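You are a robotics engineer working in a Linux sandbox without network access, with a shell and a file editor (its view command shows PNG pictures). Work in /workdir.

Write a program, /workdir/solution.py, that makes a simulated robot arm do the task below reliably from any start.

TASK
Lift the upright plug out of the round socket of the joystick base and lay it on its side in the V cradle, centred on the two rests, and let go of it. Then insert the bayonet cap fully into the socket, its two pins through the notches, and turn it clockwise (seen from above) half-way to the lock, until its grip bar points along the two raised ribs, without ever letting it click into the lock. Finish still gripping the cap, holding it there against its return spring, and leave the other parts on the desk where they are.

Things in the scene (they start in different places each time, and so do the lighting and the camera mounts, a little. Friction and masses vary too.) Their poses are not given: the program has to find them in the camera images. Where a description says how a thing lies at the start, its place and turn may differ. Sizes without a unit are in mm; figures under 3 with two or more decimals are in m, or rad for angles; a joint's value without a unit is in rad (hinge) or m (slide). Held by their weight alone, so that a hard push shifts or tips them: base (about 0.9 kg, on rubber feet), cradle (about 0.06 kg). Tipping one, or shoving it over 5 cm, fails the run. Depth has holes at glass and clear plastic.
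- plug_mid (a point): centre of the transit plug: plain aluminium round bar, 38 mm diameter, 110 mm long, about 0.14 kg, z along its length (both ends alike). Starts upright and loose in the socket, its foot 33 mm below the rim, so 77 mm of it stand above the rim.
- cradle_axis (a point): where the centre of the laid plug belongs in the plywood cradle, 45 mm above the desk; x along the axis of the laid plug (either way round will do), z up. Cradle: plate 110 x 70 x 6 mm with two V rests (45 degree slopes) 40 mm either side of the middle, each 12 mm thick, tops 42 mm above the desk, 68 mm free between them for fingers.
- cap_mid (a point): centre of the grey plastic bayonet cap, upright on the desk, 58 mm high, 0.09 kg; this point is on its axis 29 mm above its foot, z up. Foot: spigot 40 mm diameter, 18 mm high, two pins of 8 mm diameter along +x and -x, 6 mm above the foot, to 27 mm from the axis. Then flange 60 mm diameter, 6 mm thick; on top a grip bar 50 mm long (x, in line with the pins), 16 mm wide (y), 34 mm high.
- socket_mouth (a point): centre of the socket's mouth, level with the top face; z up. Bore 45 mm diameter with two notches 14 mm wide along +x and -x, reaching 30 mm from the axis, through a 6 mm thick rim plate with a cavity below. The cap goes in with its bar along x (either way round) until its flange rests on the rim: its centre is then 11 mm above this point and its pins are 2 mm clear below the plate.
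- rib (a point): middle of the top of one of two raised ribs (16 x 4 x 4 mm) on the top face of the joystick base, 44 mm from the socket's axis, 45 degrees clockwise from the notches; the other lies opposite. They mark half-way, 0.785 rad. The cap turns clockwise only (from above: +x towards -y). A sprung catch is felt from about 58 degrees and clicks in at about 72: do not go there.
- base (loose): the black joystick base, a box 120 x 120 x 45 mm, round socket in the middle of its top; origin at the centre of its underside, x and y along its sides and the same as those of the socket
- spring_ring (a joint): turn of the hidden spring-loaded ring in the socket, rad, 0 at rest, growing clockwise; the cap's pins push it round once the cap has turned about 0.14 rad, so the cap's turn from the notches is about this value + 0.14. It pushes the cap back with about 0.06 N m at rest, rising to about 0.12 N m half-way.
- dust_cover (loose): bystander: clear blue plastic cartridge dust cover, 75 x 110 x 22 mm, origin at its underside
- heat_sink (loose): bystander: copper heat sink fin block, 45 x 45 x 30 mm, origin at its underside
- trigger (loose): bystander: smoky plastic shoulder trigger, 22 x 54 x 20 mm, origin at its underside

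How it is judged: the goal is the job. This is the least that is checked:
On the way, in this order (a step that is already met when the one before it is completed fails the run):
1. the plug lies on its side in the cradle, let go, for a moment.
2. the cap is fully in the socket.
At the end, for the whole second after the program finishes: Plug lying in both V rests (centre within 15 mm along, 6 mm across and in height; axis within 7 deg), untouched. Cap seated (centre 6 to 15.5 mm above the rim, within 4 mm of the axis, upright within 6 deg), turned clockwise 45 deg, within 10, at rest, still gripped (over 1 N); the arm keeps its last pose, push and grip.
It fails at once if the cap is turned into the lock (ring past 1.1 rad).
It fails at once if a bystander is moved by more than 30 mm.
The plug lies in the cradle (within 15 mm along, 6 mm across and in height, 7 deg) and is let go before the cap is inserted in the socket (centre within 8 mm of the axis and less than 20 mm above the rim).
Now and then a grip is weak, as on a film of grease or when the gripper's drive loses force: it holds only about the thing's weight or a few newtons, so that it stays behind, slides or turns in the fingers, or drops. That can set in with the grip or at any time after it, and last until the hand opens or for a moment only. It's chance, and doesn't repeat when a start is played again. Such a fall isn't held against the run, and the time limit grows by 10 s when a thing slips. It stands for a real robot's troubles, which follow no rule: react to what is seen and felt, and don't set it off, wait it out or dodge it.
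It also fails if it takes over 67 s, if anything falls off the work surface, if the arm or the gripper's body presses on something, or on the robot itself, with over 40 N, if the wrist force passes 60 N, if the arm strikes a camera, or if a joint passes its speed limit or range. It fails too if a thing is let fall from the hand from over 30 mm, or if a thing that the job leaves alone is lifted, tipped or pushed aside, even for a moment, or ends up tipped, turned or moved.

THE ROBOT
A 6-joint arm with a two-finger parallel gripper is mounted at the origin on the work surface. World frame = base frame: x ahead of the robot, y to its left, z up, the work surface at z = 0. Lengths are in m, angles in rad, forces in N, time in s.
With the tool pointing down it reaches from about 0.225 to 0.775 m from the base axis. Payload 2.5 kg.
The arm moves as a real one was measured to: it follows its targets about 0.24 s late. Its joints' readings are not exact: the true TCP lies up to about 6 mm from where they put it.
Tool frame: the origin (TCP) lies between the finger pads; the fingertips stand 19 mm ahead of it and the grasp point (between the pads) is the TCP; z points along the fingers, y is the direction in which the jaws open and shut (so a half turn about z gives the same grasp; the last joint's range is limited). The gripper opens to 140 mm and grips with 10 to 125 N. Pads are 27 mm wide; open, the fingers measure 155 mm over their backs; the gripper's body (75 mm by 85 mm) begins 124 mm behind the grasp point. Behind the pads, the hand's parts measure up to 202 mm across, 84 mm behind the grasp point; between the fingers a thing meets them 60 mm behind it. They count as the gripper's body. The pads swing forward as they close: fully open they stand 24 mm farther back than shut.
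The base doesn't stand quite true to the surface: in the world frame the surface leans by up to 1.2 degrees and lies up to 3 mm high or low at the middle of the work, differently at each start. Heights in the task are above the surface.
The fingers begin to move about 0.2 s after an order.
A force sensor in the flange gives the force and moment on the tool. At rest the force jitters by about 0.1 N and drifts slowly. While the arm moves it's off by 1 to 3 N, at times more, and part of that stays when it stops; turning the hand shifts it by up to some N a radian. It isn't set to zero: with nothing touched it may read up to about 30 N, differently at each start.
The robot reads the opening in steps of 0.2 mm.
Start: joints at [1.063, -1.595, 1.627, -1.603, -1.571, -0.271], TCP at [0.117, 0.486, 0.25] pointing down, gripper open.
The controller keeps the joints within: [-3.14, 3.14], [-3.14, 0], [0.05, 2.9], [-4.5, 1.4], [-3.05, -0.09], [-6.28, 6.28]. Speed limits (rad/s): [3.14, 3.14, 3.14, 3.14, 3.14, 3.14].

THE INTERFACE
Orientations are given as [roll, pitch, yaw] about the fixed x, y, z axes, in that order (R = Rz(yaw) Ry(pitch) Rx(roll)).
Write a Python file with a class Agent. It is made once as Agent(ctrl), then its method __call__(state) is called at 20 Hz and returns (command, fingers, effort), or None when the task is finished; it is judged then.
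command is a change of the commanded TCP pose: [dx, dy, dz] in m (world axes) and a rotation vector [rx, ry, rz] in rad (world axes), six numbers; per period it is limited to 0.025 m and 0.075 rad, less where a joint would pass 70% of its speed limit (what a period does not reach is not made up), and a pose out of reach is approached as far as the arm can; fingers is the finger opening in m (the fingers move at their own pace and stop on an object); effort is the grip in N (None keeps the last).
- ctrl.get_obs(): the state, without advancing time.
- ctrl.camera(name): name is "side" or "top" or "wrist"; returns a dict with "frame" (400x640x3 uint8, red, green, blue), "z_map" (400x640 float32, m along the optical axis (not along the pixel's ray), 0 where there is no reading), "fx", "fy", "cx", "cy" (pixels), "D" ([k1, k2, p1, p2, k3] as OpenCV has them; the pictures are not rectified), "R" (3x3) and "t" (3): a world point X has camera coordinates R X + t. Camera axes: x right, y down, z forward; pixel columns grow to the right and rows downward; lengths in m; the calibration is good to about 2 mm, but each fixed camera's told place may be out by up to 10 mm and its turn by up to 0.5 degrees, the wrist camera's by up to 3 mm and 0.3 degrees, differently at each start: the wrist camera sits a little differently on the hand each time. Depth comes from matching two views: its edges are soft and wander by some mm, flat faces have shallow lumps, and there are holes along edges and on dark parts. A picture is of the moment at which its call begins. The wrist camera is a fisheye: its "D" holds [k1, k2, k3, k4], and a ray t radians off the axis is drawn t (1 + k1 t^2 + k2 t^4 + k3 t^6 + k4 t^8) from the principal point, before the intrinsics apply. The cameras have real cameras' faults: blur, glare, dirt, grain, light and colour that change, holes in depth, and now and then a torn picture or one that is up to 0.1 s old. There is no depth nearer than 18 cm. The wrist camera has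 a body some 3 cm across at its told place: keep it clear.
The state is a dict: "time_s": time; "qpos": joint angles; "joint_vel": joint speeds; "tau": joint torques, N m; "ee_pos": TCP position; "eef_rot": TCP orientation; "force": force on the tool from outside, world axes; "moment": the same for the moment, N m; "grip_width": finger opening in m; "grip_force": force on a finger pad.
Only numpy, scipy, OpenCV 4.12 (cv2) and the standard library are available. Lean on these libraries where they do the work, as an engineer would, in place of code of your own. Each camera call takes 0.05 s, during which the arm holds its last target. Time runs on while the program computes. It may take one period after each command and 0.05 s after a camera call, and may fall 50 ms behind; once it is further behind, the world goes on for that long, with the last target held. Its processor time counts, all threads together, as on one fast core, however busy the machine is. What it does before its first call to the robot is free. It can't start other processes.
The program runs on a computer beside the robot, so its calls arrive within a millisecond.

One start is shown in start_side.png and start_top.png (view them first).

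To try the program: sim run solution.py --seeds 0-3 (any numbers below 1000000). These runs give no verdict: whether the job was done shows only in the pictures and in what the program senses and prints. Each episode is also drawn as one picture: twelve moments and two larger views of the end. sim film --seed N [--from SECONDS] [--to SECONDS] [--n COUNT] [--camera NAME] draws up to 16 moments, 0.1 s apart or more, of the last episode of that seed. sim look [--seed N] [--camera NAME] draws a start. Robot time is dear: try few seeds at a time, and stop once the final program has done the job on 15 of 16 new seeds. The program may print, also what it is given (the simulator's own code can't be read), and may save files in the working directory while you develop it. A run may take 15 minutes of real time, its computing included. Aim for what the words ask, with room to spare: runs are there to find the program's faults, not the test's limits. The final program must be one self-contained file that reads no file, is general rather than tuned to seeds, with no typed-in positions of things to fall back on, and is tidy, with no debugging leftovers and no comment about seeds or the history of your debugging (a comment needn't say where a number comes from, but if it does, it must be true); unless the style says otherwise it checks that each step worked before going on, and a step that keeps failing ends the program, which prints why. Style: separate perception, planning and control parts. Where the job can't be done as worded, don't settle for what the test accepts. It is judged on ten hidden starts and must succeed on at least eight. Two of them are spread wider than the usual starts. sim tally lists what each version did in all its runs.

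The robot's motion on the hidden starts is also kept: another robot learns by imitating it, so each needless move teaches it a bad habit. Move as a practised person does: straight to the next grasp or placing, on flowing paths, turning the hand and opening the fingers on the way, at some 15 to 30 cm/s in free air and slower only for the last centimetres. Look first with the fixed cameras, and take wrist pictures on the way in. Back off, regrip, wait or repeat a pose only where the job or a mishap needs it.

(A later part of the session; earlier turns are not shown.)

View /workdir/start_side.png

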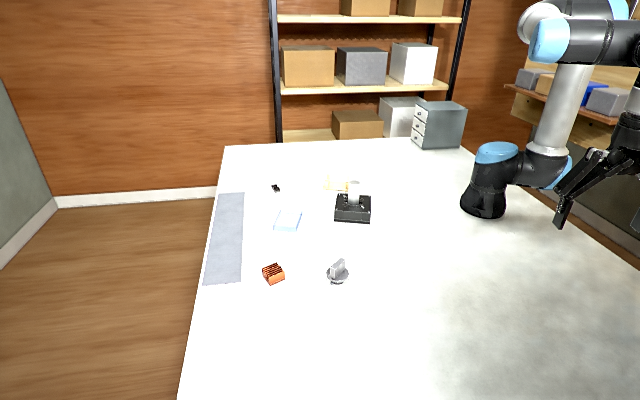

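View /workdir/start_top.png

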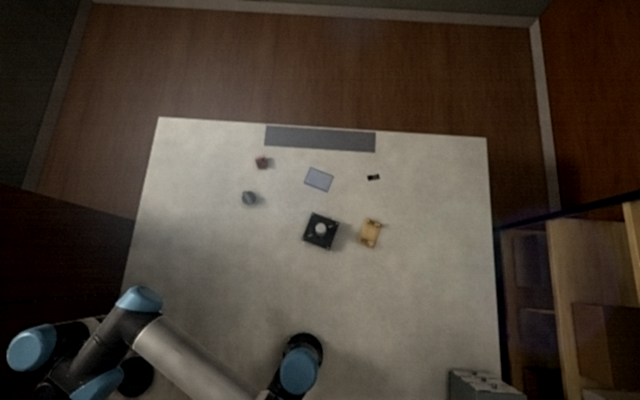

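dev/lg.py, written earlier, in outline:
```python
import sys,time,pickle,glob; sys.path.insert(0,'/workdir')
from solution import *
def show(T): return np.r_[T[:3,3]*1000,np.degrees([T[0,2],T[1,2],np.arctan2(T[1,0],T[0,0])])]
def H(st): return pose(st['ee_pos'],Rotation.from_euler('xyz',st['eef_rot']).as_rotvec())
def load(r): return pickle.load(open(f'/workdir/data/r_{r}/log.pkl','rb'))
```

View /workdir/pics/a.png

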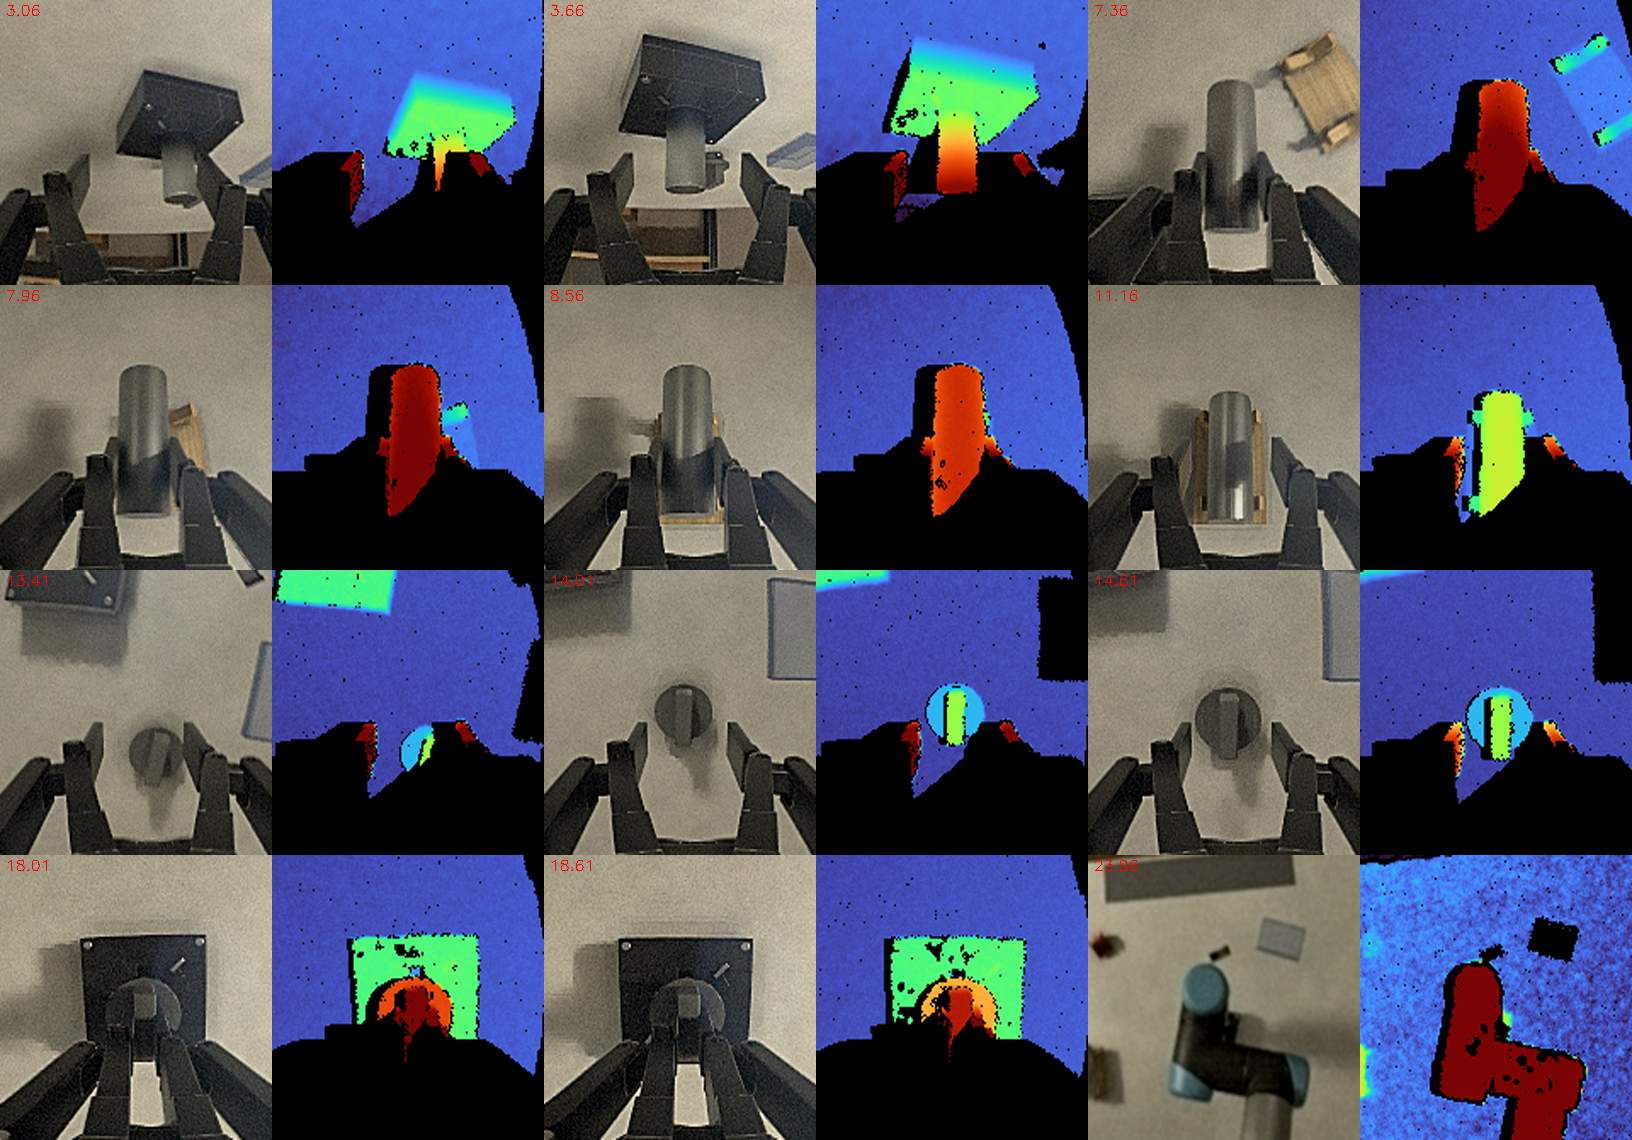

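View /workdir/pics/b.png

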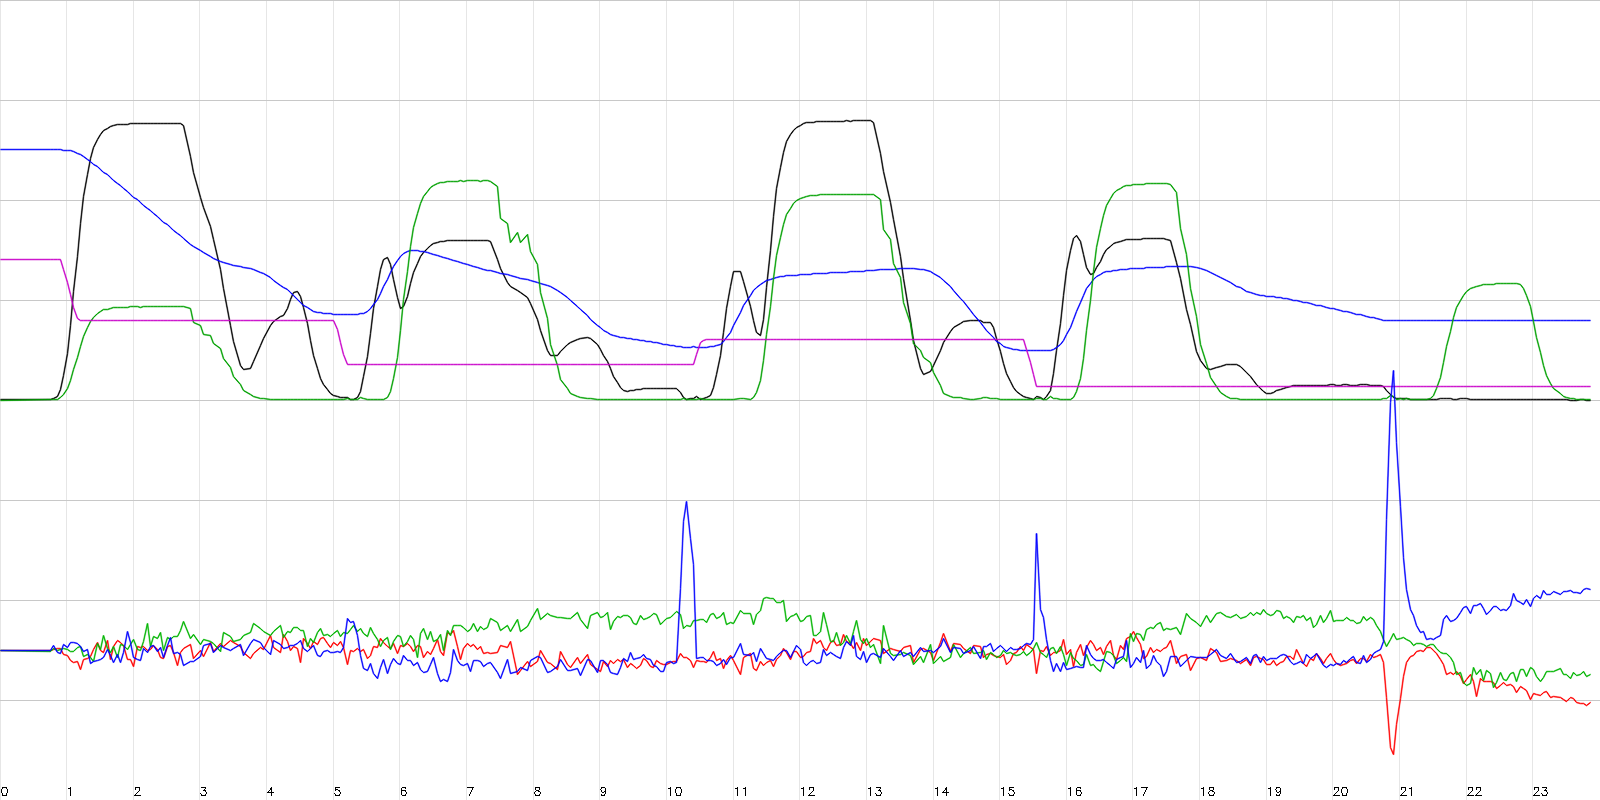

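```bash
cd /workdir; python3 dev/lg.py fits 2455 6 30 | grep -v "'cap'"; python3 dev/lg.py log 2455 19.3 24.2 | awk 'NR%2'
```

```bash
cd /workdir; cat > dev/a3.py <<'E'
import sys; sys.path.insert(0,'dev')
from lg import *
cams=Cameras(None); im=np.zeros((700,1800,3),np.uint8)
d=load(227); B=[f for f in d['fits'] if f[1]==['base']]
for n,st,c in pics(227)+pics(2455):
    pass
ims=[]
for r in (227,2455):
  for n,st,c in pics(r):
    if n=='wrist' and 11.2<st['time_s']<17.9 and st['grip_width']<.03 or st['time_s']>23 and n=='wrist':
        ims.append(cv2.resize(c['frame'][150:250,260:380,::-1],None,fx=4,fy=4.5,interpolation=cv2.INTER_CUBIC))
ims=[np.clip(i*1.6,0,255).astype(np.uint8) for i in ims][:8]
while len(ims)<8: ims.append(ims[0]*0)
cv2.imwrite('pics/a.png',np.vstack([np.hstack(ims[:4]),np.hstack(ims[4:])]))
E
python3 dev/a3.py
```

View /workdir/pics/a.png

```text
17.80 ['base'] [513.5 -73.    2.3  -1.7   0.2   6.1] 1441 0.00 
17.95 ['base'] [513.7 -74.    2.   -1.6   0.2   3.7] 1492 0.00 
18.10 ['base'] [513.5 -72.6   1.7  -1.6   0.2   5.8] 1449 0.00 
18.25 ['base'] [513.5 -74.6   1.6  -1.6   0.2   3.8] 1602 0.00 
18.40 ['base'] [513.2 -74.1   1.6  -1.6   0.2   4.7] 1887 0.00 
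18.55 ['base'] [513.  -74.    1.6  -1.6   0.2   5.1] 1931 0.00 
18.70 ['base'] [513.2 -73.7   1.6  -1.6   0.2   4.6] 1976 0.00 
18.85 ['base'] [513.  -74.2   1.5  -1.6   0.2   4.5] 2035 0.00 
23.55 ['base'] [513.1 -72.5   1.3  -1.4   0.2   3.9] 2625 0.00 
7.65 ['cradle'] [ 562.  -297.4    2.4   -1.1    0.1  174.9] 738 0.00 
7.80 ['cradle'] [ 561.8 -297.     2.2   -1.     0.2  174.1] 537 0.00 
7.95 ['cradle'] [ 561.1 -297.     1.8   -1.1    0.2  173.5] 359 0.00 
8.10 ['cradle'] [ 560.6 -298.1    1.4   -1.1    0.2  175.4] 200 0.01 REJ
8.25 ['cradle'] [ 557.1 -305.4    1.    -1.1    0.2 -174.9] 100 0.00 REJ
8.40 ['cradle'] [ 552.2 -317.5    0.8   -1.1    0.3 -158.2] 35 0.00 REJ
8.55 ['cradle'] [ 552.6 -322.6    0.5   -1.1    0.3 -154.1] 21 0.00 REJ
8.70 ['cradle'] [ 557.8 -321.5    0.6   -1.1    0.3 -163.8] 23 0.00 REJ
8.85 ['cradle'] [ 548.4 -347.4    0.4   -1.1    0.3 -132.3] 26 0.04 REJ
9.00 ['cradle'] [ 554.3 -318.4    0.4   -1.1    0.3 -165.1] 38 0.00 REJ
9.15 ['cradle'] [ 550.2 -315.7    0.3   -1.1    0.3 -162.3] 51 0.00 REJ
7.65 ['held'] [   8.1    0.1   10.4  -46.9    0.  -180. ] 1634 0.00 
7.80 ['held'] [   9.5    0.2   11.4  -46.9    0.  -180. ] 1685 0.00 
7.95 ['held'] [  11.3    0.1   12.7  -46.9    0.  -180. ] 1700 0.00 
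8.10 ['held'] [  10.3    0.2   12.   -46.9    0.  -180. ] 1680 0.00 
8.25 ['held'] [  10.4    0.2   12.   -46.8    0.  -180. ] 1663 0.00 
8.40 ['held'] [  10.6    0.2   12.2  -46.9    0.  -180. ] 1652 0.00 
8.55 ['held'] [  10.5    0.2   12.   -46.9    0.  -180. ] 1705 0.00 
8.70 ['held'] [   9.3    0.3   11.3  -46.9    0.  -180. ] 1691 0.00 
8.85 ['held'] [   9.4    0.2   11.3  -46.8    0.  -180. ] 1671 0.00 
9.00 ['held'] [  11.4    0.2   12.7  -46.8    0.  -180. ] 1682 0.00 
9.15 ['held'] [   9.7    0.2   11.5  -46.9    0.  -180. ] 1653 0.00 
17.80 ['held'] [ 0.6 -0.4 20.7 -0.1  0.   0. ] 429 0.00 
17.95 ['held'] [ 0.9  0.  20.9 -0.8  0.   0. ] 463 0.00 
18.10 ['held'] [ 0.6 -0.3 20.7 -0.3  0.   0. ] 451 0.00 
18.25 ['held'] [ 0.5 -0.1 20.6 -0.1  0.   0. ] 467 0.00 
18.40 ['held'] [ 0.7  0.1 20.7 -0.1  0.   0. ] 448 0.00 
18.55 ['held'] [ 0.4 -0.5 20.7 -0.4  0.   0. ] 431 0.00 
18.70 ['held'] [ 0.5 -0.1 20.7 -0.4  0.   0. ] 473 0.00 
18.85 ['held'] [ 0.6 -0.3 20.7 -0.3  0.   0. ] 485 0.00 
23.55 ['held'] [16.8  1.6 20.7  0.3  0.   0. ] 939 0.00 
19.30 [510.8 -73.4 102.7] [ 0.  -0.1 -2.6] yaw -175.3 [-1.2 -0.7  0.4] mz 0.008 w 13.4 g 60.2 cpu 0
19.40 [510.8 -73.4 101.9] [ 0.1 -0.  -3.4] yaw -175.4 [-1.2 -1.6 -0.1] mz 0.011 w 13.4 g 60.2 cpu 0
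19.50 [510.8 -73.4 100.9] [ 0.1 -0.  -3.8] yaw -175.4 [-1.1 -1.5 -0.6] mz 0.010 w 13.4 g 60.2 cpu 0
19.60 [510.8 -73.4  99.6] [ 0.1 -0.  -4. ] yaw -175.4 [-1.3 -1.3 -0.7] mz 0.005 w 13.4 g 60.2 cpu 1
19.70 [510.8 -73.4  98.2] [ 0.1 -0.  -4.1] yaw -175.4 [-0.2 -0.1  0.3] mz 0.004 w 13.4 g 60.2 cpu 0
19.80 [510.8 -73.4  96.7] [ 0.1 -0.  -4.2] yaw -175.4 [-0.9 -0.6 -0.5] mz 0.005 w 13.4 g 60.2 cpu 0
19.90 [510.9 -73.4  95.2] [ 0.1 -0.  -4.2] yaw -175.4 [-0.5 -0.1  0.6] mz 0.000 w 13.4 g 60.2 cpu 0
20.00 [510.9 -73.4  93.7] [ 0.1 -0.  -4.2] yaw -175.4 [-1.3  0.5  0.9] mz -0.001 w 13.4 g 60.2 cpu 0
20.10 [510.9 -73.4  92.2] [ 0.1 -0.  -4.2] yaw -175.4 [-1.1 -1.2 -1.1] mz 0.013 w 13.4 g 60.2 cpu 0
20.20 [510.9 -73.4  90.7] [ 0.1 -0.  -4.2] yaw -175.4 [-1.4 -1.1 -0.2] mz 0.015 w 13.4 g 60.2 cpu 0
20.30 [511.  -73.4  89.2] [ 0.1 -0.  -4.2] yaw -175.4 [-2.  -0.2 -0.7] mz 0.006 w 13.4 g 60.2 cpu 0
20.40 [511.  -73.4  87.7] [ 0.1 -0.  -4.2] yaw -175.4 [-1.5 -0.2 -0.7] mz 0.005 w 13.4 g 60.2 cpu 0
20.50 [511.  -73.4  86.3] [ 0.1 -0.  -4.2] yaw -175.4 [-0.9 -0.4 -1. ] mz 0.001 w 13.4 g 60.2 cpu 0
20.60 [511.1 -73.4  84.8] [ 0.1 -0.  -4.2] yaw -175.4 [-0.7 -0.9 -0.4] mz 0.014 w 13.4 g 60.2 cpu 1
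20.70 [511.1 -73.4  83.3] [ 0.1 -0.  -4.2] yaw -175.4 [-1.7 -0.8  0.1] mz 0.010 w 13.4 g 60.2 cpu 0
20.80 [511.1 -73.4  81.8] [ 0.1 -0.  -4.2] yaw -175.4 [-1.3 -0.6 -0.6] mz 0.007 w 13.4 g 60.2 cpu 0
20.90 [511.2 -73.4  80.3] [ 0.1  0.  -4.2] yaw -175.4 [-0.3 -1.4 -0.3] mz -0.006 w 13.4 g 60.3 cpu 0
21.00 [511.3 -73.5  78.9] [ 0.   0.1 -4.3] yaw -175.4 [-0.3 -1.3  0.5] mz -0.009 w 13.4 g 60.3 cpu 0
21.10 [511.6 -73.7  77.8] [-0.4  0.3  0.3] yaw -175.4 [-6.7 -0.1 20.8] mz 0.025 w 13.4 g 62.4 cpu 0
21.20 [511.8 -73.7  77.9] [-0.5  0.3  0.3] yaw -175.4 [-5.4 -0.1 17.2] mz 0.012 w 13.4 g 62.2 cpu 0
21.30 [511.6 -73.7  78. ] [-0.4  0.3  0.1] yaw -175.4 [-2.6 -1.6  8.7] mz 0.007 w 13.4 g 61.1 cpu 0
21.40 [511.5 -73.6  78.2] [-0.3  0.2 -0. ] yaw -175.4 [-0.8 -2.3  4.4] mz 0.014 w 13.4 g 60.7 cpu 0
21.50 [511.5 -73.6  78.2] [-0.2  0.2 -0.1] yaw -175.4 [-0.3 -2.   2.4] mz 0.003 w 13.4 g 60.5 cpu 0
21.60 [511.5 -73.6  78.3] [-0.2  0.2 -0.1] yaw -175.4 [-0.3 -1.8  1.6] mz -0.000 w 13.4 g 60.4 cpu 0
21.70 [511.4 -73.6  78.3] [-0.2  0.2 -0.1] yaw -175.4 [ 0.2 -2.   1.4] mz 0.000 w 13.4 g 60.4 cpu 0
21.80 [511.4 -73.6  78.3] [-0.2  0.2 -0.1] yaw -175.6 [-0.1 -2.2  1.4] mz 0.027 w 13.4 g 60.4 cpu 0
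21.90 [511.3 -73.6  78.3] [-0.1  0.2 -0.1] yaw -176.5 [-0.7 -2.   0.9] mz 0.029 w 13.4 g 60.4 cpu 0
22.00 [511.3 -73.7  78.3] [-0.1  0.2 -0.1] yaw -178.3 [-0.5 -1.8  0.3] mz 0.026 w 13.4 g 60.4 cpu 0
22.10 [511.3 -73.7  78.3] [-0.1  0.2 -0.1] yaw 179.3 [-1.5 -2.1  1.1] mz 0.029 w 13.4 g 60.4 cpu 0
22.20 [511.3 -73.8  78.3] [-0.1  0.2 -0.1] yaw 176.3 [-1.3 -2.3  1.5] mz 0.079 w 13.4 g 60.4 cpu 0
22.30 [511.3 -73.9  78.3] [-0.1  0.3 -0.1] yaw 173.2 [-0.9 -2.3  1.6] mz 0.081 w 13.4 g 60.4 cpu 0
22.40 [511.3 -73.9  78.3] [-0.1  0.3 -0.1] yaw 169.9 [-2.  -2.2  0.3] mz 0.083 w 13.4 g 60.4 cpu 1
22.50 [511.2 -74.   78.3] [-0.1  0.3 -0.1] yaw 166.6 [-0.6 -3.6  1.1] mz 0.089 w 13.4 g 60.4 cpu 0
22.60 [511.2 -74.   78.3] [-0.1  0.4 -0.1] yaw 163.3 [-0.7 -3.6  1.5] mz 0.093 w 13.4 g 60.4 cpu 0
22.70 [511.2 -74.1  78.3] [-0.   0.4 -0.1] yaw 160.0 [-1.1 -2.3  1.6] mz 0.095 w 13.4 g 60.4 cpu 0
22.80 [511.2 -74.1  78.3] [-0.   0.4 -0.1] yaw 156.7 [-1.2 -3.   0.6] mz 0.104 w 13.4 g 60.4 cpu 0
22.90 [511.2 -74.2  78.3] [-0.   0.4 -0.1] yaw 153.3 [-1.2 -2.6  1.1] mz 0.106 w 13.4 g 60.4 cpu 1
23.00 [511.2 -74.2  78.3] [-0.   0.4 -0.1] yaw 150.0 [-0.3 -3.   0.6] mz 0.115 w 13.4 g 60.4 cpu 0
23.10 [511.1 -74.2  78.3] [-0.   0.4 -0.1] yaw 146.7 [-1.6 -2.   0.9] mz 0.113 w 13.4 g 60.4 cpu 1
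23.20 [511.1 -74.2  78.3] [ 0.   0.4 -0.1] yaw 143.9 [ 0.1 -1.7  1.4] mz 0.115 w 13.4 g 60.4 cpu 0
23.30 [511.1 -74.2  78.2] [ 0.   0.4 -0.1] yaw 141.9 [ 0.7 -2.3  0.8] mz 0.121 w 13.4 g 60.4 cpu 0
23.40 [511.1 -74.2  78.3] [ 0.   0.4 -0.1] yaw 140.7 [-0.5 -3.1  0.7] mz 0.130 w 13.4 g 60.4 cpu 0
23.50 [511.1 -74.2  78.3] [ 0.   0.4 -0.1] yaw 140.1 [-0.3 -2.7  0.5] mz 0.129 w 13.4 g 60.4 cpu 0
23.65 [511.1 -74.2  78.2] [ 0.   0.4 -0.1] yaw 139.7 [-0.3 -2.   1. ] mz 0.123 w 13.4 g 60.4 cpu 1
23.75 [511.1 -74.2  78.2] [ 0.   0.4 -0.1] yaw 139.7 [-0.8 -1.8  1. ] mz 0.137 w 13.4 g 60.4 cpu 0
23.85 [511.1 -74.2  78.2] [ 0.   0.4 -0.1] yaw 139.6 [-1.1 -2.1  1.3] mz 0.127 w 13.4 g 60.4 cpu 0
23.95 [511.1 -74.2  78.3] [ 0.   0.4 -0.1] yaw 139.6 [-1.2 -1.9  1.6] mz 0.127 w 13.4 g 60.4 cpu 0
24.05 [511.1 -74.2  78.2] [ 0.   0.4 -0.1] yaw 139.6 [-0.7 -2.   1.5] mz 0.122 w 13.4 g 60.4 cpu 0
```

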